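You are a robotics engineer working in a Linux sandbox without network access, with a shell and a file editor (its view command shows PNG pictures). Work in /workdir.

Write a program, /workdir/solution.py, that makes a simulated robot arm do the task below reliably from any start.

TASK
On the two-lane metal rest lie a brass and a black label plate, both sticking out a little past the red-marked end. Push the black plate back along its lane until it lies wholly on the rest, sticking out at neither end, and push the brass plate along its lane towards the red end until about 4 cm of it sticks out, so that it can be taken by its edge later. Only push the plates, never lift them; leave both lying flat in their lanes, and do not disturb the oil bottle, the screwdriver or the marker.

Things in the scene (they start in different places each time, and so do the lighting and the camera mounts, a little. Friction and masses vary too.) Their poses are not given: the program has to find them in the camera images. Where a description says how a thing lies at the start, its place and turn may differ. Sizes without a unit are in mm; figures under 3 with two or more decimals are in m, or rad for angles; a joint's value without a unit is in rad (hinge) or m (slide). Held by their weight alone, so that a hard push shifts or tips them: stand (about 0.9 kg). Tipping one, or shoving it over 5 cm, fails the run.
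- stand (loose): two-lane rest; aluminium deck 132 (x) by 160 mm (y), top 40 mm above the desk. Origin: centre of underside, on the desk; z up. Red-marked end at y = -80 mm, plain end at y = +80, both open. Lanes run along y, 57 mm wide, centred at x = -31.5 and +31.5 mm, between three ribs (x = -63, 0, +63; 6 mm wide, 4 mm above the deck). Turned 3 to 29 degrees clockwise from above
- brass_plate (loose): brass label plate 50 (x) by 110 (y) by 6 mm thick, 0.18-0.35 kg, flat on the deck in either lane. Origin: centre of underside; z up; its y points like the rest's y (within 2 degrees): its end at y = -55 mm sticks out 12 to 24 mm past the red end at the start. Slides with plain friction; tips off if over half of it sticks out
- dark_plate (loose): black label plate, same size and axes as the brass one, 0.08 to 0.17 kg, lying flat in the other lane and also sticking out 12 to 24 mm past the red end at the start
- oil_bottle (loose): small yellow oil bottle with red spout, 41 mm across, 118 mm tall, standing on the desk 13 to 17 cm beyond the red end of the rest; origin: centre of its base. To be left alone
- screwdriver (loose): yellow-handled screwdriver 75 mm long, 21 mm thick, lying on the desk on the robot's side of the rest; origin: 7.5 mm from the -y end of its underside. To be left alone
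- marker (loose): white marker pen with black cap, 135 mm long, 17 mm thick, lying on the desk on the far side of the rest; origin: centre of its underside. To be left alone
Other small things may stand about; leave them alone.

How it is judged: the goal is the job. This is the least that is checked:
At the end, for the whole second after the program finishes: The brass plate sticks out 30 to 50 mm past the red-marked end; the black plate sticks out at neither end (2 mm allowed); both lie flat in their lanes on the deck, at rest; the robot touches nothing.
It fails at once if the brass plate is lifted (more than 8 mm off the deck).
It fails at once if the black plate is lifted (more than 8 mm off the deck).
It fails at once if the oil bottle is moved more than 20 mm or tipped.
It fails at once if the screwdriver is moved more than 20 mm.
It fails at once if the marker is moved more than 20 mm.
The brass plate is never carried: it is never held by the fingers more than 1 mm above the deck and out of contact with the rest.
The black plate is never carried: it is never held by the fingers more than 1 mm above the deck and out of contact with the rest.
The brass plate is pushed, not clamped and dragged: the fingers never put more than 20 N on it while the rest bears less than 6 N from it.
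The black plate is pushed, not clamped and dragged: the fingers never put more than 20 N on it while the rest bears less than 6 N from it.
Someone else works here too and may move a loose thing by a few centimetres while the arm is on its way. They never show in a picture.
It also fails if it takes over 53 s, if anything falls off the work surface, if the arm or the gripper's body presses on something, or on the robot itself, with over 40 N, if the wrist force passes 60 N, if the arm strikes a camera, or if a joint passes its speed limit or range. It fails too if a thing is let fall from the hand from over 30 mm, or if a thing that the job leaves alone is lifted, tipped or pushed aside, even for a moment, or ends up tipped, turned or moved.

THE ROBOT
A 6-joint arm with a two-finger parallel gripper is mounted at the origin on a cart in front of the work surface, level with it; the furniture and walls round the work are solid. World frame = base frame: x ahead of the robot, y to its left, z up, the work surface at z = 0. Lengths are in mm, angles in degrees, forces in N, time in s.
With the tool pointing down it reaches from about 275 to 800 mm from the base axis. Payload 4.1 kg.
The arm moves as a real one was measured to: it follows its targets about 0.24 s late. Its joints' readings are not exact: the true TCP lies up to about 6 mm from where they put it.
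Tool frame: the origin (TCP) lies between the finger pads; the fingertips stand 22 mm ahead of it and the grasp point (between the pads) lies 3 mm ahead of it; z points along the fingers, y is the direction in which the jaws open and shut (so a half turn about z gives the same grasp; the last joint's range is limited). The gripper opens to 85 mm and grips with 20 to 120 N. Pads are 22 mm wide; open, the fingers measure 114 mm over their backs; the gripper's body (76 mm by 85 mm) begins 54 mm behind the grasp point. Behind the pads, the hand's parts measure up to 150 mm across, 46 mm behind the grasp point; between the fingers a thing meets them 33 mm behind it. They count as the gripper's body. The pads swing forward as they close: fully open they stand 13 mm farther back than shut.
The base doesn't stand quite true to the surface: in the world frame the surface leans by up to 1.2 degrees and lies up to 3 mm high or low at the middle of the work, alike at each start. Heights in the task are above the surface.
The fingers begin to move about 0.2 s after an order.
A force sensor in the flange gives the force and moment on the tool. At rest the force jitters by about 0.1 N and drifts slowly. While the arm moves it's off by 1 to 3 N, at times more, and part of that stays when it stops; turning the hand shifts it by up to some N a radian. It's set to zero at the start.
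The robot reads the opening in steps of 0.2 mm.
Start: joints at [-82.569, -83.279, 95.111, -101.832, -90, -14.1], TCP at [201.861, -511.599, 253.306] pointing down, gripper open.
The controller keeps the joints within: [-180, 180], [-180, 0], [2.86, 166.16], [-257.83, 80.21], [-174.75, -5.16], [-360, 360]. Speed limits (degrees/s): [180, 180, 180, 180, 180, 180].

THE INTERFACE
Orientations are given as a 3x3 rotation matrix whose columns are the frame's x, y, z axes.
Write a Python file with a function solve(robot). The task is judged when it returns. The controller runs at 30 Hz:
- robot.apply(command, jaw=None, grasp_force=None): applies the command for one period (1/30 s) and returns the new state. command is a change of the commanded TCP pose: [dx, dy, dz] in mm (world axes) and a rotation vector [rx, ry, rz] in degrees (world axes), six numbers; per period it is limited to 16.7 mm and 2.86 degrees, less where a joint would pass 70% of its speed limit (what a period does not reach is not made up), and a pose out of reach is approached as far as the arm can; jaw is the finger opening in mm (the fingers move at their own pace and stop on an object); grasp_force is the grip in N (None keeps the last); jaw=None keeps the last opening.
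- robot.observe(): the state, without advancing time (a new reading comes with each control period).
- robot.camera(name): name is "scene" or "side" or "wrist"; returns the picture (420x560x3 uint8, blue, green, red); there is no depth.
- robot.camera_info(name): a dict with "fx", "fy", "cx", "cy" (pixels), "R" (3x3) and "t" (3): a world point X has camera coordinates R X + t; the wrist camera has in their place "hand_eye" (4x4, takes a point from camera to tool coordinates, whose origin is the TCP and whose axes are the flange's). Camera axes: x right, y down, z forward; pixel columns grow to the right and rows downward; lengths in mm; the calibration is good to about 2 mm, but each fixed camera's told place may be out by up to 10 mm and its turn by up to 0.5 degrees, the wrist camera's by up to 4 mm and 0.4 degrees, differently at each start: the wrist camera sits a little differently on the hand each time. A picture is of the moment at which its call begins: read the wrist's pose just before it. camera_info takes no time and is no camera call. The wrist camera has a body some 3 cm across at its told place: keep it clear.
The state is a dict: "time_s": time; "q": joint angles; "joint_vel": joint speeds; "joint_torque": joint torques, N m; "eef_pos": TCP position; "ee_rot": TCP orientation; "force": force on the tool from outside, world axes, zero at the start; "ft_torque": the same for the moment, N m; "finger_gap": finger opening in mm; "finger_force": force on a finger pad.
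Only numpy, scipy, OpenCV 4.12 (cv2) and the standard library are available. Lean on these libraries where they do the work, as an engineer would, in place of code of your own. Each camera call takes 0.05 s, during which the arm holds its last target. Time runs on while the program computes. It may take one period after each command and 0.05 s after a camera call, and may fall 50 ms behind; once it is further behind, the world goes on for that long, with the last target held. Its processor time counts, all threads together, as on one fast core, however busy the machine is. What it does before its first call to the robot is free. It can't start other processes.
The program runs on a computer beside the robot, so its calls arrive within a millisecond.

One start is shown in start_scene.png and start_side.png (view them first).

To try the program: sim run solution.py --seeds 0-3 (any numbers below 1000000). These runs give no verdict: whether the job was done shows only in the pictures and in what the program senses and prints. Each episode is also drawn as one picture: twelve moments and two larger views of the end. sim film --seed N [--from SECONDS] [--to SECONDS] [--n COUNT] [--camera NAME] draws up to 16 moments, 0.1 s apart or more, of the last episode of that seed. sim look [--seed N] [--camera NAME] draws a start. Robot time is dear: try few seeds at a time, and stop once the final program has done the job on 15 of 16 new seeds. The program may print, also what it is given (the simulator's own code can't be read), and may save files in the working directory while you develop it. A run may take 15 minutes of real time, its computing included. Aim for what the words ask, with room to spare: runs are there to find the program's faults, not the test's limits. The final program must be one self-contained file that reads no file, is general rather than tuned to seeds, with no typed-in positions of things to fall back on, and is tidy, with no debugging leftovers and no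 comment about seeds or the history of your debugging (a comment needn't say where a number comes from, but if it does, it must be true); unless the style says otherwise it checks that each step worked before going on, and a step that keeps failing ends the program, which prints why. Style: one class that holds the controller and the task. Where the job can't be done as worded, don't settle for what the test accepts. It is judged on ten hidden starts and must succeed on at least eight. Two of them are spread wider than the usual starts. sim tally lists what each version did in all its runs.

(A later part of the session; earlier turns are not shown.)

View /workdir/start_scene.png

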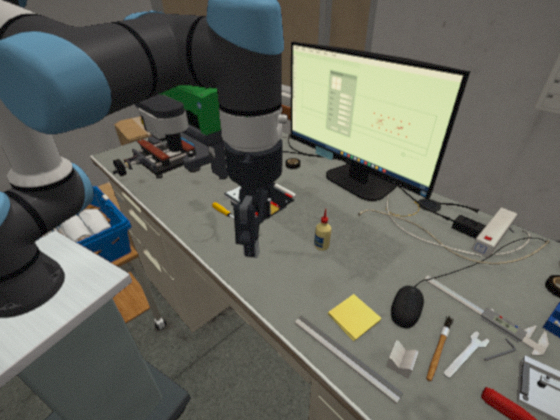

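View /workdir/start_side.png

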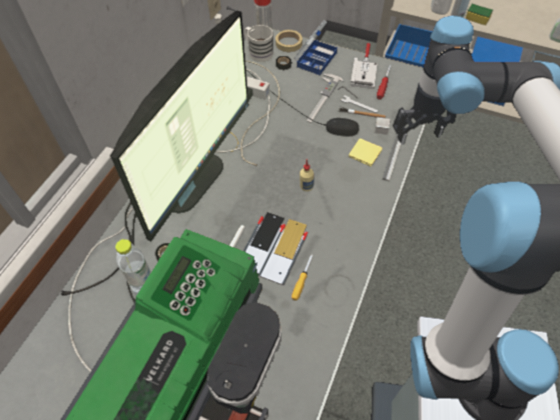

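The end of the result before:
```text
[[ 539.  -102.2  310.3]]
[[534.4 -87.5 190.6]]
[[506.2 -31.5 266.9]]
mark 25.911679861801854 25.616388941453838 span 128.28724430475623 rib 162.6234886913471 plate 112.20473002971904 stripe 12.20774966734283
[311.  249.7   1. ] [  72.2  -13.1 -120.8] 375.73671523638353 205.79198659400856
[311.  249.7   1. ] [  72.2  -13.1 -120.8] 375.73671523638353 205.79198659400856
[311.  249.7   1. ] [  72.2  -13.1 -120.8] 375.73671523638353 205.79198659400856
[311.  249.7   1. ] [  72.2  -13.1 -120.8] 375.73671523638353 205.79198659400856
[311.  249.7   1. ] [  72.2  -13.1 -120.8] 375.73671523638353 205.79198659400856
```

```bash
cd /workdir; cat > solution.py <<'E'
"""Push the black plate wholly onto the two-lane rest and the brass plate 4 cm out of it.

A fixed camera finds the rest roughly and the wrist camera measures the rest and the plates.
The shut fingers, pointing down, find the height by a light touch and push on a plate's end.
Lengths are in mm. "Rest coordinates" have x across the lanes and y along them (red end at -80).
"""
from types import SimpleNamespace

import cv2
import numpy as np
from scipy.optimize import least_squares
from scipy.spatial.transform import Rotation

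RATE = 30.0
TIME_LIMIT = 53.0

# The rest and the plates; heights are above the desk.
RED_END = -80.0
MARK_END = -55.0                # where the red of a rib gives way to grey
RIBS_X = (-63.0, 0.0, 63.0)
LANE_X = 31.5
DECK_Z, RIB_Z, PLATE_Z = 40.0, 44.0, 46.0
HALF_PLATE = 55.0

# Where the middle of each plate is to lie along its lane, and how far off it may be.
GOAL = {"black": RED_END + 16.0 + HALF_PLATE, "brass": RED_END - 40.0 + HALF_PLATE}
TOLERANCE = {"black": 8.0, "brass": 4.5}

# The hand.
TIP_AHEAD = 22.0                # fingertips ahead of the TCP
HALF_PAD = 11.0                 # the pushing face lies this far from the TCP
OVERVIEW_Z = 235.0              # fingertip heights above the desk
HOVER_Z = 90.0
PUSH_Z = DECK_Z + 2.5
RUN_UP = 11.0                   # gap to the plate when the fingers come down
TOUCH_RANGE = 8.0               # how far a height may be from where the camera puts it
TOUCH_SPEED = 4.0
TOUCH_FORCE = 2.5


class PlatePusher:
    """The arm's controller, its eyes and the task."""

    def __init__(self, robot):
        self.robot = robot
        state = robot.observe()
        self.position = np.array(state["eef_pos"], float)       # commanded pose
        self.rotation = Rotation.from_matrix(state["ee_rot"])
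        self.rest = None        # pose (x, y, desk height, yaw), lane x and middle y of each plate
        self.touches = {}       # (plate, direction) -> place of the touch and desk height it gave
        self.slack = {}         # (plate, direction) -> how far the last stroke fell short

    # ------------------------------------------------------------------ the task

    def run(self):
        self.find_rest()
        for _ in range(4):
            wrong = [plate for plate in GOAL if abs(self.error(plate)) > TOLERANCE[plate]]
            if not wrong:
                break
            for plate in wrong:
                self.place(plate)
            self.overview()
        report = ", ".join(f"{plate} plate sticks out {RED_END + HALF_PLATE - middle:.1f} mm"
                           for plate, middle in self.rest.middle.items())
        if any(abs(self.error(plate)) > TOLERANCE[plate] for plate in GOAL):
            raise RuntimeError(f"the plates would not go to their places: {report}")
        print(f"done: {report}")

    def error(self, plate):
        return GOAL[plate] - self.rest.middle[plate]

    def place(self, plate):
        """Push one plate to its goal, looking at it closely before every stroke."""
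        for _ in range(3):
            if self.robot.observe()["time_s"] > TIME_LIMIT - 8.0:
                raise RuntimeError(f"no time left to push the {plate} plate")
            self.close_look(plate)
            if abs(self.error(plate)) <= TOLERANCE[plate] / 2:
                return
            direction = np.sign(self.error(plate))
            desk_z = self.feel_height(plate, direction)
            if desk_z is not None and self.stroke(plate, direction, desk_z):
                return
        raise RuntimeError(f"three tries did not bring the {plate} plate to its place")

    def stroke(self, plate, direction, desk_z):
        """Come down behind the plate, push it, rise and look; True if it then lies at its goal."""
        key = (plate, direction)
        lane, before = self.rest.lane[plate], self.rest.middle[plate]
        reach = direction * (HALF_PLATE + HALF_PAD)
        # Until a stroke has shown the hand's error, stop short: pushing on is easier than back.
        aim = GOAL[plate] + direction * self.slack.get(key, -2.0)
        start = self.above(lane, before - reach - direction * RUN_UP, PUSH_Z, desk_z)
        end = self.above(lane, aim - reach, PUSH_Z, desk_z)
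        up = np.array([0.0, 0.0, PLATE_Z + 5.0 - PUSH_Z])

        clear = True
        if np.linalg.norm((self.position - start)[:2]) > 3.0:
            clear = self.move(start + up, speed=120.0, max_force=6.0)
        clear = (clear and self.move(start, speed=15.0, max_force=4.0)
                 and self.move(end, speed=45.0, max_force=6.0))
        self.hold(0.4)
        back = (start - end) / np.linalg.norm(start - end)
        self.move(self.position + 4.0 * back, speed=30.0, max_force=np.inf)
        self.rise(HOVER_Z)
        if not clear:
            print(f"the fingers met resistance at the {plate} plate; looking again")
            self.touches.pop(key)
            return False

        self.rest.middle[plate] = GOAL[plate]
        self.close_look(plate, direction)
        if direction * (self.rest.middle[plate] - before) > 1.5:
            self.slack[key] = np.clip(direction * (aim - self.rest.middle[plate]), -7.0, 7.0)
        else:
            print(f"the {plate} plate did not move; feeling for the height again")
            self.touches.pop(key)
        return abs(self.error(plate)) <= TOLERANCE[plate] * 2 / 3

    def feel_height(self, plate, direction):
        """The desk's height as the arm reckons it near the stroke, or None if the touch failed.

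        The fingers touch the deck where the stroke starts or, if it starts beyond the deck,
        the top of the plate where the deck bears it.
        """
        y = self.rest.middle[plate] - direction * (HALF_PLATE + HALF_PAD + RUN_UP)
        surface = DECK_Z
        if abs(y) > 65.0:
            y, surface = np.sign(y) * 40.0, PLATE_Z
        spot = self.above(self.rest.lane[plate], y, surface)
        known = self.touches.get((plate, direction))
        if known and np.linalg.norm((known.spot - spot)[:2]) < 30.0:
            return known.desk_z
        contact_z = None
        if self.move(spot + [0.0, 0.0, TOUCH_RANGE], speed=70.0, max_force=5.0):
            contact_z = self.touch_down(2 * TOUCH_RANGE)
        if contact_z is None:
            print(f"no clean touch at the {plate} plate; looking again")
            return None
        self.move(np.r_[self.position[:2], contact_z + 4.0], speed=30.0, max_force=np.inf)
        desk_z = contact_z - TIP_AHEAD - surface
        self.touches[plate, direction] = SimpleNamespace(spot=spot, desk_z=desk_z)
        return desk_z

    # ------------------------------------------------------------------ looking

    def find_rest(self):
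        """Find the rest with the side camera, or else by searching where that camera is aimed."""
        view = self.snap("side")
        aim = self.on_plane(view.projection, view.principal, RIB_Z)
        self.rest = self.match_rest(view, aim)
        if self.rest is None:
            self.rest = SimpleNamespace(pose=np.r_[aim, 0.0, 0.0])
            self.travel(self.above(0.0, 100.0, OVERVIEW_Z + 80.0))
            self.rest = self.match_rest(self.snap("wrist"), self.position[:2])
        if self.rest is None:
            raise RuntimeError("neither the side camera nor the wrist camera shows the rest")
        self.overview()

    def overview(self):
        """Measure the rest and both plates afresh, from high above them."""
        self.rise(HOVER_Z)
        for attempt in range(3):
            self.travel(self.above(0.0, 0.0, OVERVIEW_Z + 40.0 * attempt))
            view = self.snap("wrist")
            guess = self.match_rest(view, self.position[:2])
            if guess is None:
                continue
            self.rest = guess
            if self.measure(view, list(GOAL), fit_height=True):
                return
        raise RuntimeError("the wrist camera could not make out the rest and both plates")

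    def close_look(self, plate, direction=None):
        """Hover over the end of the plate that is pushed, and measure plate and rest from there."""
        self.rise(HOVER_Z)
        for _ in range(3):
            towards_red = (direction or self.error(plate)) < 0
            y = self.rest.middle[plate] + HALF_PLATE + HALF_PAD if towards_red else -40.0
            hover = self.above(self.rest.lane[plate], min(y, 30.0), HOVER_Z)
            self.travel(hover)
            if self.measure(self.snap("wrist"), [plate], fit_height=False):
                return
            print("the rest is not where it was; looking again from above")
            self.overview()
        raise RuntimeError(f"could not make out the {plate} plate from close by")

    def snap(self, name):
        """A picture with its projection matrix and the number of rows the hand leaves free."""
        state, info = self.robot.observe(), self.robot.camera_info(name)
        image = self.robot.camera(name)
        lens = np.array([[info["fx"], 0, info["cx"]], [0, info["fy"], info["cy"]], [0, 0, 1]])
        rows = image.shape[0]
        if name == "wrist":
            from_tool = lens @ np.linalg.inv(info["hand_eye"])[:3]
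            tool = np.vstack([np.c_[state["ee_rot"], state["eef_pos"]], [0, 0, 0, 1]])
            projection = from_tool @ np.linalg.inv(tool)
            tip = from_tool @ [HALF_PAD, 0.0, TIP_AHEAD, 1.0]
            rows = int(tip[1] / tip[2]) - 8
        else:
            projection = lens @ np.c_[info["R"], info["t"]]
        return SimpleNamespace(image=image[:rows], projection=projection, principal=lens[:2, 2])

    def match_rest(self, view, centre):
        """Rough pose of the rest near a place: match three red marks, a brass and a black lane."""
        step, half = 2.0, 34
        grid = np.arange(-330.0, 330.0, step)
        colours, _ = self.flatten(view, np.r_[centre, 0.0, 0.0], grid, grid, RIB_Z)
        if not colours[..., 0].any():
            return None
        left, top, width, height = cv2.boundingRect((colours[..., 0] > 0).astype(np.uint8))
        padded = np.pad(colours, ((2 * half,) * 2, (2 * half,) * 2, (0, 0)))
        window = padded[top:top + height + 4 * half, left:left + width + 4 * half]
        u, v = np.meshgrid(*[np.arange(-half, half + 1) * step] * 2)
        best_score, best = 0.55, None
        for yaw in np.radians(np.arange(-45.0, 15.1, 2.0)):
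            x = np.cos(yaw) * u + np.sin(yaw) * v
            y = np.cos(yaw) * v - np.sin(yaw) * u + MARK_END
            marks = (np.abs(x[..., None] - RIBS_X).min(-1) < 3) & (y > RED_END) & (y < MARK_END)
            for lane in (-LANE_X, LANE_X):
                brass, black = ((abs(x - at) < 22) & (abs(y + 42) < 14) for at in (lane, -lane))
                template = np.dstack([weight * part / part.sum() for weight, part
                                      in ((0.5, marks), (0.25, brass), (0.25, black))])
                scores = cv2.matchTemplate(window, template.astype(np.float32), cv2.TM_CCORR)
                _, score, _, at = cv2.minMaxLoc(scores)
                if score > best_score:
                    best_score, best = score, (yaw, lane, np.add(at, (left - half, top - half)))
        if best is None:
            return None
        yaw, lane, cell = best
        marks_pose = np.r_[centre + grid[0] + step * cell, 0.0, yaw]
        origin = self.to_world(marks_pose, [0.0, -MARK_END, 0.0])
        return SimpleNamespace(pose=np.r_[origin, yaw], lane={"brass": lane, "black": -lane},
                               middle={})

    def measure(self, view, plates, fit_height):
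        """Update the rest's pose and the given plates from a wrist picture; True if that worked."""
        pose = self.rest.pose
        for _ in range(2):
            pose = self.fit_marks(view, pose, fit_height)
            if pose is None:
                return False
        middles = {plate: self.find_plate(view, pose, plate) for plate in plates}
        if None in middles.values():
            return False
        self.rest.pose = pose
        self.rest.middle.update(middles)
        return True

    def fit_marks(self, view, pose, fit_height):
        """Fit the rest's pose to the points where the ribs' red marks end."""
        step = 0.25
        ys = np.arange(MARK_END - 16.0, MARK_END + 10.0, step)
        model, pixels = [], []
        for rib in RIBS_X:
            xs = np.arange(rib - 12.0, rib + 12.0, step)
            colours, _ = self.flatten(view, pose, xs, ys, RIB_Z)
            red = colours[..., 0] > 0.5
            rows = np.flatnonzero(red.sum(axis=1) * step > 2.5)
            if len(rows) * step < 5.0 or rows[-1] == len(ys) - 1:
                continue
            stub = red[max(rows[-1] - int(5.0 / step), 0):rows[-1] - int(1.0 / step)]
            if not 4.0 < stub.sum(axis=1).mean() * step < 10.0:
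                continue
            point = [xs[np.nonzero(stub)[1]].mean(), ys[rows[-1]] + step / 2, RIB_Z]
            pixel = self.project(view.projection, self.to_world(pose, point))
            if np.all(pixel > 10) and np.all(pixel < np.array(view.image.shape[1::-1]) - (10, 3)):
                model.append([rib, MARK_END, RIB_Z])
                pixels.append(pixel)
        if len(model) < (3 if fit_height else 2):
            return None

        def misfit(trial):
            error = self.project(view.projection, self.to_world(trial, model)) - pixels
            return np.r_[error.ravel(), (trial[2] - pose[2]) * (0.01 if fit_height else 100.0)]

        fit = least_squares(misfit, pose, x_scale=[1.0, 1.0, 1.0, 0.01])
        return fit.x if np.abs(fit.fun).max() < 4.0 and abs(fit.x[2]) < 20.0 else None

    def find_plate(self, view, pose, plate):
        """The y of a plate's middle: slide its length along the colour profile of its lane."""
        step = 0.25
        xs = self.rest.lane[plate] + np.arange(-18.0, 18.1, 1.0)
        ys = np.arange(-160.0, 120.0, step)
        colours, seen = self.flatten(view, pose, xs, ys, PLATE_Z)
        seen = seen.all(axis=1)
        profile = np.median(colours[..., 1 if plate == "brass" else 2], axis=1)[seen] > 0.5
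        middles = np.arange(-85.0, 55.0, step)
        covered = np.abs(ys[seen] - middles[:, None]) < HALF_PLATE
        misfit = (covered != profile).sum(axis=1) * step
        best = middles[misfit <= misfit.min() + step]
        if profile.sum() * step < 20.0 or misfit.min() > 6.0 or np.ptp(best) > 6.0:
            return None
        return best.mean()

    def flatten(self, view, pose, xs, ys, z):
        """How red, brass and black (0 to 1) a level grid in a frame looks, and where it is seen."""
        corner, along_x, along_y = self.to_world(
            pose, [[xs[0], ys[0], z], [xs[1], ys[0], z], [xs[0], ys[1], z]])
        plane = np.vstack([np.c_[along_x - corner, along_y - corner, corner], [0, 0, 1]])
        warp = dict(M=view.projection @ plane, dsize=(len(xs), len(ys)),
                    flags=cv2.WARP_INVERSE_MAP | cv2.INTER_LINEAR)
        seen = cv2.warpPerspective(np.full(view.image.shape[:2], 255, np.uint8), **warp) == 255
        flat = cv2.warpPerspective(view.image, **warp).astype(np.float32)
        blue, green, red = cv2.split(flat)
        desk = np.median(view.image[::4, ::4].max(axis=2))
        redness = (red - np.maximum(green, blue)) / (red + green + 20.0)
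        yellowness = (np.minimum(red, green) - blue) / (green + blue + 20.0)
        colours = np.dstack([(redness - 0.2) / 0.12, (yellowness - 0.1) / 0.08,
                             (0.8 - flat.max(axis=2) / desk) / 0.25])
        return (np.clip(colours, 0.0, 1.0) * seen[..., None]).astype(np.float32), seen

    @staticmethod
    def to_world(pose, points):
        return Rotation.from_euler("z", pose[3]).apply(points) + pose[:3]

    @staticmethod
    def project(projection, points):
        rays = points @ projection[:, :3].T + projection[:, 3]
        return rays[..., :2] / rays[..., 2:]

    @staticmethod
    def on_plane(projection, pixel, z):
        plane = np.c_[projection[:, :2], projection[:, 2] * z + projection[:, 3]]
        point = np.linalg.solve(plane, np.r_[pixel, 1.0])
        return point[:2] / point[2]

    # ------------------------------------------------------------------ moving

    def above(self, x, y, tip_z, desk_z=None):
        """The TCP position that puts the fingertips at a point in rest coordinates."""
        point = self.to_world(self.rest.pose, [x, y, tip_z + TIP_AHEAD])
        if desk_z is not None:
            point[2] = desk_z + tip_z + TIP_AHEAD
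        return point

    def hand_rotation(self):
        """Fingers down and pads along the lanes, with the wrist camera on the red side."""
        return Rotation.from_euler("xz", [np.pi, self.rest.pose[3] - np.pi / 2])

    def step(self, position, rotation):
        turn = (rotation * self.rotation.inv()).as_rotvec(degrees=True)
        state = self.robot.apply(np.r_[position - self.position, turn], jaw=0.0, grasp_force=20.0)
        self.position, self.rotation = np.array(position, float), rotation
        return state

    def hold(self, seconds):
        """Keep the target for a while; returns the last state."""
        return [self.step(self.position, self.rotation) for _ in range(round(seconds * RATE))][-1]

    def move(self, target, speed, max_force, rotation=None):
        """A smooth straight move; False if a change of force over max_force cut it short."""
        origin, origin_rotation = self.position, self.rotation
        turn = np.zeros(3) if rotation is None else (rotation * self.rotation.inv()).as_rotvec()
        distance = np.linalg.norm(target - origin)
        seconds = max(np.pi / 2 * distance / speed, np.sqrt(distance / 200.0),
                      1.6 * np.linalg.norm(turn), 0.1)
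        force = np.array(self.robot.observe()["force"])
        for share in (1 - np.cos(np.linspace(0, np.pi, int(seconds * RATE) + 2)[1:])) / 2:
            state = self.step(origin + share * (target - origin),
                              Rotation.from_rotvec(share * turn) * origin_rotation)
            if np.linalg.norm(state["force"] - force) > max_force:
                self.step(state["eef_pos"] - 2.0 * (target - origin) / max(distance, 1.0),
                          self.rotation)
                return False
        return True

    def travel(self, target):
        """Move through free space, line the hand up with the lanes and come to rest."""
        if not self.move(target, speed=320.0, max_force=20.0, rotation=self.hand_rotation()):
            raise RuntimeError("the hand ran into something")
        for _ in range(int(1.5 * RATE)):
            if np.linalg.norm(self.step(target, self.rotation)["eef_pos"] - target) < 0.4:
                return
        raise RuntimeError("the arm did not reach its target")

    def rise(self, tip_z):
        """Go straight up to a fingertip height, unless the hand is about that high already."""
        z = self.rest.pose[2] + tip_z + TIP_AHEAD
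        if self.position[2] < z - 10.0:
            self.move(np.r_[self.position[:2], z], speed=200.0, max_force=np.inf)

    def touch_down(self, depth):
        """Creep down until the fingertips touch; returns the TCP's height there, or None."""
        self.hold(0.3)
        forces = [self.hold(1 / RATE)["force"][2] for _ in range(3)]
        for _ in range(int(depth / TOUCH_SPEED * RATE)):
            state = self.step(self.position - [0.0, 0.0, TOUCH_SPEED / RATE], self.rotation)
            if state["force"][2] - np.median(forces[-15:]) > TOUCH_FORCE:
                self.step(state["eef_pos"] + np.array([0.0, 0.0, 2.0]), self.rotation)
                return state["eef_pos"][2]
            forces.append(state["force"][2])
        return None


def solve(robot):
    pusher = PlatePusher(robot)
    try:
        pusher.run()
    except RuntimeError as failure:
        print(f"giving up: {failure}")
        if pusher.rest is not None:
            pusher.rise(HOVER_Z)
            pusher.hold(0.3)
E
cat > off.py <<'E'
import pickle,glob,cv2,numpy as np,time,sys
from solution import *
np.set_printoptions(precision=2,suppress=True)
class Fake:
    def __init__(s,e): s.e=e
    def observe(s): return s.e[2]
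    def camera_info(s,n): return s.e[1]
    def camera(s,n): return s.e[3]
if __name__=='__main__':
  for f in sorted(glob.glob('d/a*')):
    d=pickle.load(open(f,'rb'));print(f)
    for k in (0,5,6):
        p=PlatePusher(Fake(d[k]));v=p.snap(d[k][0]);t=time.process_time()
        c=p.on_plane(v.projection,v.principal,44) if k==0 else p.position[:2]
        p.rest=p.match_rest(v,c);t=time.process_time()-t
        print(k,round(t,2),p.rest and (p.rest.pose*[1,1,1,57.3],p.rest.lane['brass']),end=' ')
        if k and p.rest: print(p.measure(v,list(GOAL),True),p.rest.pose*[1,1,1,57.3],{a:-25-float(b) for a,b in p.rest.middle.items()},end='')
        print()
    print(p.hand_rotation().as_matrix()[:,0])
E
python3 off.py
```

```text
d/a0_982.46.pkl
0 0.5 (array([ 521.59, -218.29,    0.  ,   -5.  ]), 31.5) 
5 0.21 (array([ 528.86, -215.09,    0.  ,   -3.  ]), 31.5) True [ 529.21 -213.86    6.25   -4.12] {'black': 20.0, 'brass': 24.75}
6 0.21 (array([ 528.88, -215.08,    0.  ,   -3.  ]), 31.5) True [ 528.77 -213.66    5.47   -4.12] {'black': 20.25, 'brass': 25.0}
[-0.07 -1.    0.  ]
d/a1_982.56.pkl
0 0.85 (array([ 415.85, -257.58,    0.  ,  -13.  ]), 31.5) 
5 0.23 (array([ 418.34, -252.42,    0.  ,  -13.  ]), 31.5) True [ 419.62 -251.89    3.03  -13.91] {'black': 19.75, 'brass': 23.25}
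6 0.23 (array([ 416.37, -252.42,    0.  ,  -13.  ]), 31.5) True [ 418.83 -252.02    3.27  -13.79] {'black': 19.375, 'brass': 23.25}
[-0.24 -0.97  0.  ]
d/a2_982.60.pkl
0 0.74 (array([ 545.6 , -285.24,    0.  ,  -27.  ]), 31.5) 
5 0.24 (array([ 536.94, -297.02,    0.  ,  -27.  ]), 31.5) True [ 535.83 -296.21    3.44  -26.55] {'black': 16.0, 'brass': 16.875}
6 0.23 (array([ 536.96, -297.01,    0.  ,  -27.  ]), 31.5) True [ 535.79 -296.26    3.25  -26.67] {'black': 16.125, 'brass': 16.5}
[-0.45 -0.89  0.  ]
d/a3_983.20.pkl
0 0.75 (array([ 561.47, -232.7 ,    0.  ,  -27.  ]), 31.5) 
5 0.24 (array([ 574.65, -241.93,    0.  ,  -29.  ]), 31.5) True [ 573.08 -241.44    6.83  -28.23] {'black': 14.75, 'brass': 14.25}
6 0.24 (array([ 570.97, -243.02,    0.  ,  -27.  ]), 31.5) True [ 572.18 -241.23    6.32  -28.11] {'black': 14.75, 'brass': 14.25}
[-0.47 -0.88  0.  ]
d/a4_989.20.pkl
0 0.51 (array([ 510.69, -318.97,    0.  ,  -27.  ]), 31.5) 
5 0.24 (array([ 512.95, -321.02,    0.  ,  -27.  ]), 31.5) True [ 513.68 -320.13    0.78  -26.66] {'black': 20.375, 'brass': 18.25}
6 0.22 (array([ 509.71, -312.66,    0.  ,  -21.  ]), 31.5) False [ 509.71 -312.66    0.    -21.  ] {}
[-0.36 -0.93  0.  ]
```

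```bash
cd /workdir; cat > wrap.py <<'E'

import pickle, time as _t, os
np.set_printoptions(precision=2,suppress=True)
class Rec:
    def __init__(s,r): s.r=r; s.pics=[]; s.log=[]
    def observe(s): return s.r.observe()
    def camera_info(s,n): return s.r.camera_info(n)
    def camera(s,n):
        st=s.r.observe(); im=s.r.camera(n); s.pics.append((n,s.r.camera_info(n),st,im)); return im
    def apply(s,*a,**k):
        st=s.r.apply(*a,**k); s.log.append(np.r_[st['time_s'],st['eef_pos'],st['force'],a[0][:3]]); return st
def _wrap(name,show):
    f=getattr(PlatePusher,name)
    def g(self,*a,**k):
        r=f(self,*a,**k); print(f"{self.robot.observe()['time_s']:5.1f} {name}",show(self,a,r)); return r
    setattr(PlatePusher,name,g)
_wrap('measure',lambda s,a,r:(r,a[1],s.rest.pose*[1,1,1,57.3],{k:round(-25-float(v),1) for k,v in s.rest.middle.items()},s.rest.lane['brass']))
_wrap('feel_height',lambda s,a,r:(a[0],r and round(float(r),2)))
_wrap('stroke',lambda s,a,r:(a[0],bool(r),[round(float(v),1) for v in s.slack.values()]))
_solve=solve
def solve(robot):
    r=Rec(robot)
    try: _solve(r)
    finally:
        n=f'd/r_{_t.time():.2f}.pkl'; print(n); pickle.dump((r.pics,np.array(r.log)),open(n,'wb'))
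E
cat solution.py wrap.py > dev.py; sim run dev.py --seeds 0-1
```

```text
seed 0: ran (29.59 s, 0.91 s of it while the program computed)
  peaks (forces smoothed over 0.04 s; joint_speed as a share of its limit): {'wrist_N': 6.4, 'joint_speed': 0.37}
  printed:
      3.5 measure (True, ['black', 'brass'], array([ 573.61, -241.27,    5.72,  -28.35]), {'black': 13.9, 'brass': 13.5}, 31.5)
      5.0 measure (True, ['black'], array([ 572.55, -241.17,    5.72,  -28.24]), {'black': 14.5, 'brass': 13.5}, 31.5)
      8.7 feel_height ('black', 5.62)
     14.2 measure (True, ['black'], array([ 572.51, -241.05,    5.72,  -28.15]), {'black': -15.5, 'brass': 13.5}, 31.5)
     14.2 stroke ('black', True, [-1.5])
     15.4 measure (True, ['brass'], array([ 572.85, -241.16,    5.72,  -28.46]), {'black': -15.5, 'brass': 13.0}, 31.5)
     19.0 feel_height ('brass', 6.76)
     22.2 measure (True, ['brass'], array([ 572.81, -241.16,    5.72,  -28.31]), {'black': -15.5, 'brass': 35.2}, 31.5)
     22.2 stroke ('brass', False, [-1.5, 2.8])
     22.8 measure (True, ['brass'], array([ 572.83, -241.01,    5.72,  -28.27]), {'black': -15.5, 'brass': 35.2}, 31.5)
     22.8 feel_height ('brass', 6.76)
     26.6 measure (True, ['brass'], array([ 572.84, -241.13,    5.72,  -28.35]), {'black': -15.5, 'brass': 39.8}, 31.5)
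     26.6 stroke ('brass', True, [-1.5, 3.0])
     28.3 measure (True, ['black', 'brass'], array([ 573.62, -241.23,    5.88,  -28.24]), {'black': -16.5, 'brass': 40.0}, 31.5)
    done: black plate sticks out -16.5 mm, brass plate sticks out 40.0 mm
    d/r_1799224279.20.pkl
seed 1: ran (28.99 s, 0.71 s of it while the program computed)
  peaks (forces smoothed over 0.04 s; joint_speed as a share of its limit): {'wrist_N': 6.21, 'joint_speed': 0.3}
  printed:
      3.2 measure (True, ['black', 'brass'], array([ 529.21, -212.78,    5.37,   -4.33]), {'black': 19.6, 'brass': 24.4}, 31.5)
      4.6 measure (True, ['black'], array([ 528.17, -213.1 ,    5.37,   -4.  ]), {'black': 20.0, 'brass': 24.4}, 31.5)
      8.3 feel_height ('black', 5.42)
     14.0 measure (True, ['black'], array([ 528.3 , -213.02,    5.37,   -4.12]), {'black': -14.8, 'brass': 24.4}, 31.5)
     14.0 stroke ('black', True, [-0.8])
     15.3 measure (True, ['brass'], array([ 528.84, -212.82,    5.37,   -4.33]), {'black': -14.8, 'brass': 24.0}, 31.5)
     18.8 feel_height ('brass', 6.61)
     21.6 measure (True, ['brass'], array([ 528.82, -212.92,    5.37,   -4.31]), {'black': -14.8, 'brass': 35.8}, 31.5)
     21.6 stroke ('brass', False, [-0.8, 2.2])
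     22.2 measure (True, ['brass'], array([ 528.81, -212.77,    5.37,   -4.28]), {'black': -14.8, 'brass': 35.8}, 31.5)
     22.2 feel_height ('brass', 6.61)
     25.9 measure (True, ['brass'], array([ 528.88, -212.95,    5.37,   -4.37]), {'black': -14.8, 'brass': 39.8}, 31.5)
     25.9 stroke ('brass', True, [-0.8, 2.5])
     27.7 measure (True, ['black', 'brass'], array([ 529.01, -212.73,    5.39,   -4.22]), {'black': -15.9, 'brass': 40.1}, 31.5)
    done: black plate sticks out -15.9 mm, brass plate sticks out 40.1 mm
    d/r_1799224278.97.pkl
seed 0 drawn, picture: /workdir/pics/film_8_0.png
seed 1 drawn, picture: /workdir/pics/film_8_1.png
2 run
```

View /workdir/pics/film_8_0.png

```bash
cd /workdir; cat > v4.py <<'E'
import pickle,sys,cv2,numpy as np
np.set_printoptions(precision=2,suppress=True,linewidth=150)
p,l=pickle.load(open(sys.argv[1],'rb'))
ims=[e[3] for e in p]; ims+= [ims[0]*0]*(-len(ims)%3)
cv2.imwrite('o.png',np.vstack([np.hstack(ims[i:i+3]) for i in range(0,len(ims),3)]))
for a in sys.argv[2:]:
    t0,t1,k=map(float,a.split(':')); print(l[(l[:,0]>t0)&(l[:,0]<t1)][::int(k)])
E
python3 v4.py d/r_1799224279.20.pkl 5:7.8:6 7.8:8.8:1 8.8:14:4 18.2:22:3
```

View /workdir/o.png

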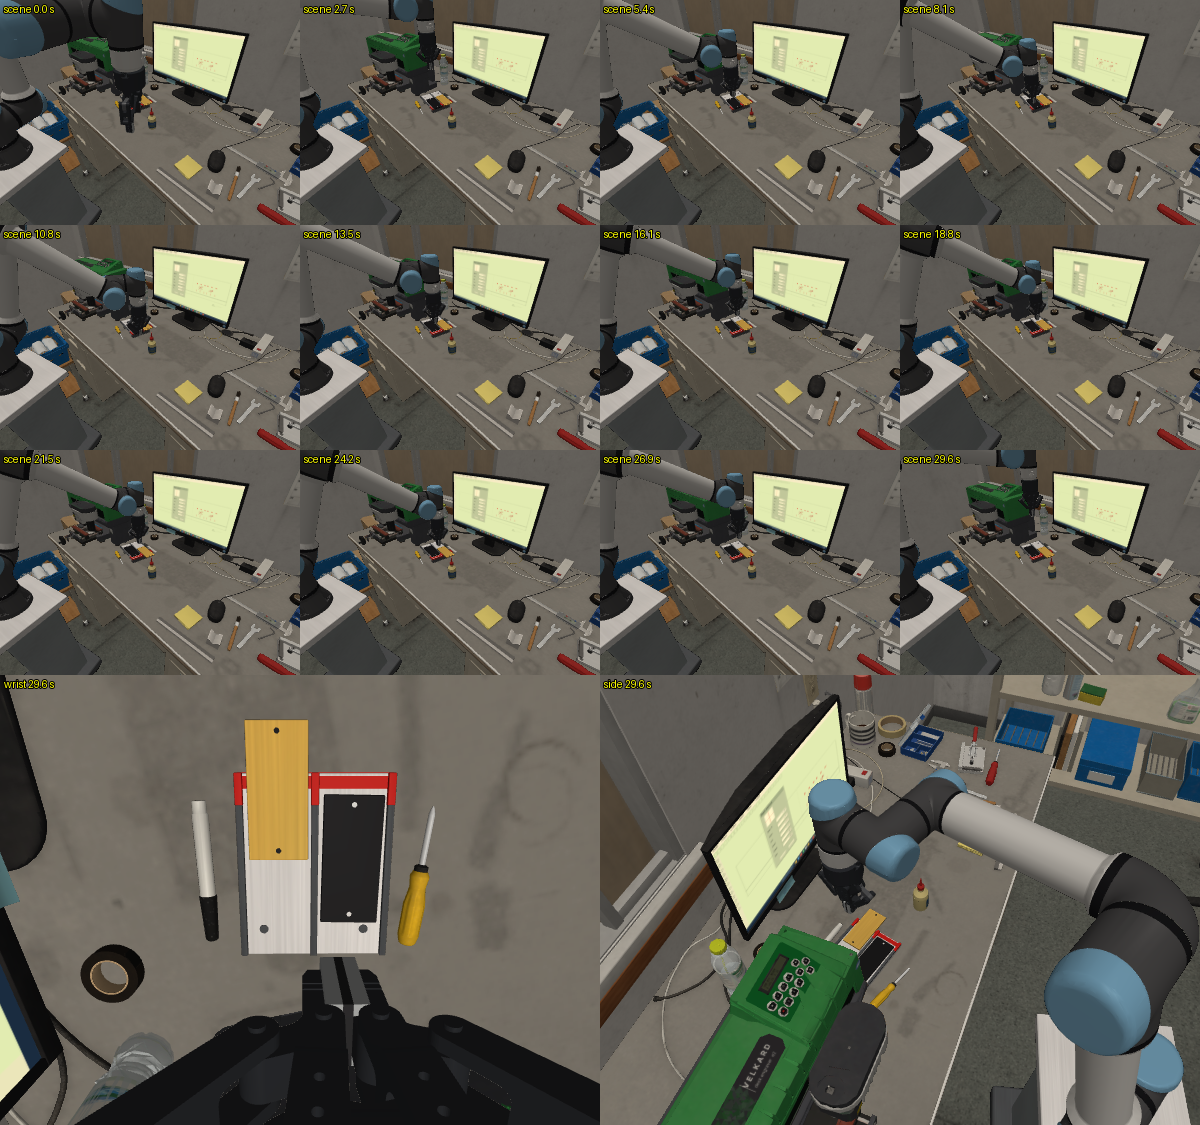

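```text
[[   5.03  526.94 -261.5   117.88    6.23   -4.37   -0.1    -0.      0.     -0.14]
 [   5.23  526.92 -261.53  116.99    6.32   -4.7     0.43   -0.05    0.     -1.65]
 [   5.43  526.77 -261.56  111.07    6.21   -4.44    0.16   -0.06    0.     -2.26]
 [   5.63  526.46 -261.57   99.99    5.64   -4.07    0.17   -0.05    0.     -1.65]
 [   5.83  526.13 -261.55   88.98    6.46   -4.58   -0.28   -0.      0.     -0.14]
 [   6.03  525.91 -261.5    83.4     6.39   -4.28    0.02    0.      0.      0.  ]
 [   6.23  525.88 -261.5    82.06    6.19   -4.38    0.09    0.      0.      0.  ]
 [   6.43  525.88 -261.5    81.65    6.2    -4.33    0.07    0.      0.     -0.13]
 [   6.63  525.88 -261.51   81.01    6.18   -4.15    0.17    0.      0.     -0.13]
 [   6.83  525.87 -261.5    80.23    5.99   -4.15    0.19    0.      0.     -0.13]
 [   7.03  525.87 -261.5    79.44    6.31   -4.59    0.05    0.      0.     -0.13]
 [   7.23  525.88 -261.5    78.64    6.26   -3.97    0.1     0.      0.     -0.13]
 [   7.43  525.87 -261.5    77.84    6.28   -4.28    0.1     0.      0.     -0.13]
 [   7.63  525.88 -261.51   77.05    6.42   -4.32    0.11    0.      0.     -0.13]]
[[   7.83  525.87 -261.51   76.24    6.39   -4.18    0.2     0.      0.     -0.13]
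 [   7.87  525.88 -261.5    76.12    6.53   -4.25    0.14    0.      0.     -0.13]
 [   7.9   525.88 -261.51   75.99    6.4    -4.01    0.08    0.      0.     -0.13]
 [   7.93  525.87 -261.5    75.85    6.67   -3.99    0.06    0.      0.     -0.13]
 [   7.97  525.88 -261.51   75.72    6.39   -4.29    0.03    0.      0.     -0.13]
 [   8.    525.88 -261.51   75.58    6.37   -4.21    0.1     0.      0.     -0.13]
 [   8.03  525.88 -261.5    75.45    6.33   -4.47    0.02    0.      0.     -0.13]
 [   8.07  525.87 -261.51   75.31    6.38   -4.13    0.18    0.      0.     -0.13]
 [   8.1   525.87 -261.51   75.18    6.69   -3.94    0.32    0.      0.     -0.13]
 [   8.13  525.87 -261.51   75.05    6.58   -4.32   -0.13    0.      0.     -0.13]
 [   8.17  525.87 -261.5    74.91    6.29   -4.24    0.16    0.      0.     -0.13]
 [   8.2   525.87 -261.5    74.77    6.47   -4.27    0.13    0.      0.     -0.13]
 [   8.23  525.87 -261.51   74.65    6.52   -4.24    0.39    0.      0.     -0.13]
 [   8.27  525.87 -261.5    74.51    6.38   -4.12    0.2     0.      0.     -0.13]
 [   8.3   525.86 -261.51   74.37    6.59   -4.34    0.09    0.      0.     -0.13]
 [   8.33  525.86 -261.51   74.24    6.43   -4.79    0.3     0.      0.     -0.13]
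 [   8.37  525.88 -261.51   74.13    6.28   -4.61    0.14    0.      0.     -0.13]
 [   8.4   525.87 -261.5    73.97    6.28   -4.56    0.33    0.      0.     -0.13]
 [   8.43  525.88 -261.5    73.85    6.09   -4.58    0.31    0.      0.     -0.13]
 [   8.47  525.88 -261.51   73.71    6.07   -4.4     0.54    0.      0.     -0.13]
 [   8.5   525.9  -261.52   73.62    5.46   -3.49    3.6     0.      0.     -0.13]
 [   8.53  525.92 -261.54   73.59    4.82   -3.17    5.25    0.02   -0.02    2.97]
 [   8.57  525.95 -261.57   73.57    4.8    -3.15    5.9     0.      0.      0.29]
 [   8.6   525.93 -261.55   73.67    5.93   -4.17    1.73    0.      0.      0.71]
 [   8.63  525.9  -261.51   73.83    6.37   -4.66   -0.38    0.      0.      0.71]
 [   8.67  525.87 -261.5    74.13    6.19   -4.7    -0.25    0.      0.      0.29]
 [   8.7   525.87 -261.5    74.58    6.3    -4.56    0.05   -0.09   -0.17    0.  ]
 [   8.73  525.88 -261.51   75.07    6.69   -4.29    0.23   -0.28   -0.52    0.01]
 [   8.77  525.88 -261.54   75.55    6.72   -4.3    -0.23   -0.46   -0.86    0.01]]
[[   8.83  525.79 -261.76   76.35    6.26   -4.14   -0.33   -0.81   -1.5     0.02]
 [   8.97  524.57 -264.03   77.22    6.05   -4.61    0.25   -1.39   -2.59    0.04]
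 [   9.1   521.4  -269.99   77.61    6.09   -3.96   -0.24   -1.75   -3.26    0.05]
 [   9.23  516.31 -279.55   77.86    6.23   -3.8    -0.43   -1.83   -3.39    0.05]
 [   9.37  509.95 -291.51   78.07    6.62   -3.98   -0.33   -1.6    -2.98    0.04]
 [   9.5   503.24 -304.01   78.25    5.95   -4.13   -0.14   -1.12   -2.09    0.03]
 [   9.63  497.29 -315.06   78.43    7.06   -4.67    0.06   -0.46   -0.86    0.01]
 [   9.77  493.01 -322.89   78.54    5.95   -4.22    0.01    0.      0.     -0.09]
 [   9.9   490.89 -326.73   78.51    5.96   -4.08   -0.13    0.      0.     -0.3 ]
 [  10.03  490.09 -328.17   78.02    6.33   -3.98   -0.28    0.      0.     -0.44]
 [  10.17  489.82 -328.66   76.93    6.12   -3.86    0.18    0.      0.     -0.49]
 [  10.3   489.72 -328.82   75.34    6.45   -4.59    0.36    0.      0.     -0.44]
 [  10.43  489.7  -328.86   73.56    6.49   -4.38    0.09    0.      0.     -0.3 ]
 [  10.57  489.67 -328.89   71.97    6.14   -4.53    0.14    0.      0.     -0.09]
 [  10.7   489.66 -328.87   70.88    6.65   -4.4     0.35    0.13    0.24    0.  ]
 [  10.83  489.82 -328.6    70.4     6.09   -4.58    0.29    0.33    0.61    0.  ]
 [  10.97  490.43 -327.46   70.21    6.22   -4.37    0.05    0.49    0.92    0.  ]
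 [  11.1   491.7  -325.13   70.16    6.03   -5.27   -0.29    0.62    1.15    0.  ]
 [  11.23  493.58 -321.65   70.14    5.85   -4.27   -0.2     0.69    1.28    0.  ]
 [  11.37  495.9  -317.37   70.15    5.41   -5.36   -0.04    0.69    1.29    0.  ]
 [  11.5   498.52 -312.53   70.17    5.72   -5.24   -0.83    0.64    1.19    0.  ]
 [  11.63  501.18 -307.62   70.19    5.57   -5.58    1.31    0.53    0.99    0.  ]
 [  11.77  503.65 -303.05   70.23    5.7    -5.73    0.77    0.37    0.69    0.  ]
 [  11.9   505.7  -299.24   70.24    6.28   -5.54    0.78    0.18    0.34    0.  ]
 [  12.03  507.17 -296.52   70.26    5.83   -5.79    0.69    0.      0.      0.  ]
 [  12.17  507.92 -295.05   70.22    5.94   -5.2    -0.2     0.      0.      0.  ]
 [  12.3   508.2  -294.46   70.18    5.65   -4.96    0.05    0.      0.      0.  ]
 [  12.43  508.3  -294.28   70.18    5.6    -4.92    0.32   -0.09   -0.17    0.  ]
 [  12.57  508.21 -294.44   70.18    6.13   -4.21   -0.2    -0.38   -0.71    0.  ]
 [  12.7   507.52 -295.67   70.14    6.23   -4.58   -0.24    0.      0.      1.54]
 [  12.83  506.82 -296.78   71.55    6.09   -4.28   -0.45    0.      0.      4.55]
 [  12.97  506.56 -297.32   79.73    6.7    -4.72   -0.16    0.      0.      4.55]
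 [  13.1   506.65 -297.65   94.21    6.5    -3.69   -0.85    0.      0.      1.54]
 [  13.23  506.77 -297.73  107.51    6.28   -4.44   -0.27    1.16    2.15    0.  ]
 [  13.37  507.93 -295.34  114.08    5.82   -4.82   -0.3     2.16    4.02    0.  ]
 [  13.5   512.5  -286.74  116.48    5.6    -4.55   -0.23    1.54    2.86    0.  ]
 [  13.63  518.88 -274.88  117.32    5.84   -4.45   -0.65    0.      0.      0.  ]
 [  13.77  523.19 -266.71  117.61    6.14   -4.31    0.41    0.      0.      0.  ]
 [  13.9   524.95 -263.32  117.7     5.76   -4.48    0.17    0.      0.      0.  ]]
[[  18.23  619.14 -221.89   71.07    6.09   -4.75    0.05    0.      0.     -0.13]
 [  18.33  619.13 -221.88   70.65    6.41   -4.7     0.12    0.      0.     -0.13]
 [  18.43  619.12 -221.88   70.24    6.03   -4.55    0.26    0.      0.     -0.13]
 [  18.53  619.13 -221.88   69.85    6.27   -4.55    0.44    0.      0.     -0.13]
 [  18.63  619.13 -221.89   69.44    6.3    -4.49   -0.12    0.      0.     -0.13]
 [  18.73  619.12 -221.88   69.04    6.24   -4.22    0.35    0.      0.     -0.13]
 [  18.83  619.16 -221.89   68.76    4.27   -3.32    4.48    0.      0.     -0.13]
 [  18.93  619.15 -221.9    68.83    4.83   -3.76    2.28    0.      0.      0.71]
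 [  19.03  619.12 -221.87   69.69    6.12   -4.51   -0.18   -0.      0.     -0.14]
 [  19.13  619.16 -221.9    71.06    6.33   -4.53    0.03   -0.01    0.     -0.38]
 [  19.23  619.19 -221.92   71.52    6.2    -3.96    0.1    -0.09   -0.16    0.  ]
 [  19.33  619.07 -222.03   71.44    6.01   -4.21   -0.62   -0.26   -0.48    0.  ]
 [  19.43  618.86 -222.4    71.36    6.22   -3.96   -0.12   -0.41   -0.76    0.  ]
 [  19.53  618.27 -223.46   71.3     6.32   -4.05   -0.22   -0.54   -1.      0.  ]
 [  19.63  617.29 -225.27   71.28    6.48   -3.43   -0.     -0.64   -1.18    0.  ]
 [  19.73  615.96 -227.75   71.29    6.24   -3.91    0.26   -0.69   -1.28    0.  ]
 [  19.83  614.28 -230.84   71.26    6.08   -4.18   -0.52   -0.71   -1.31    0.  ]
 [  19.93  612.4  -234.33   71.28    7.55   -1.85   -0.19   -0.68   -1.25    0.  ]
 [  20.03  610.42 -237.97   71.26    6.69   -3.59   -0.42   -0.61   -1.12    0.  ]
 [  20.13  608.43 -241.65   71.25    6.82   -3.92   -0.43   -0.5    -0.92    0.  ]
 [  20.23  606.55 -245.06   71.23    6.22   -3.98   -0.92   -0.36   -0.67    0.  ]
 [  20.33  604.93 -248.03   71.2     6.7    -3.89   -0.62   -0.2    -0.37    0.  ]
 [  20.43  603.67 -250.37   71.21    6.75   -3.88   -0.57   -0.03   -0.05    0.  ]
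 [  20.53  602.82 -251.92   71.22    6.92   -3.85   -0.62    0.      0.      0.  ]
 [  20.63  602.36 -252.77   71.22    6.9    -3.96   -0.89    0.      0.      0.  ]
 [  20.73  602.15 -253.15   71.22    6.69   -3.4    -0.77    0.      0.      0.  ]
 [  20.83  602.05 -253.32   71.21    6.72   -3.71   -0.26    0.      0.      0.  ]
 [  20.93  602.02 -253.38   71.22    6.81   -3.73   -0.84    0.38    0.71    0.  ]
 [  21.03  602.24 -253.03   71.25    6.4    -4.12   -0.15    0.26    0.49    0.  ]
 [  21.13  602.82 -251.98   71.27    6.43   -3.99   -0.21    0.      0.      1.5 ]
 [  21.23  603.28 -250.98   71.87    6.81   -4.36   -0.43    0.      0.      3.93]
 [  21.33  603.53 -250.42   75.6     6.74   -4.13   -0.86    0.      0.      4.86]
 [  21.43  603.74 -250.2    83.79    6.08   -3.97   -0.88    0.      0.      3.93]
 [  21.53  603.95 -250.19   94.78    5.3    -3.85   -0.12    0.      0.      1.5 ]
 [  21.63  604.09 -250.21  105.11    6.44   -4.14   -0.23   -0.52   -0.97    0.  ]
 [  21.73  603.84 -250.6   111.74    6.54   -3.77   -0.06   -0.52   -0.97    0.  ]
 [  21.83  602.91 -252.11  115.04    6.87   -3.85    0.07    0.      0.      0.  ]
 [  21.93  601.98 -253.68  116.55    6.42   -4.24    0.51    0.      0.      0.  ]]
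```

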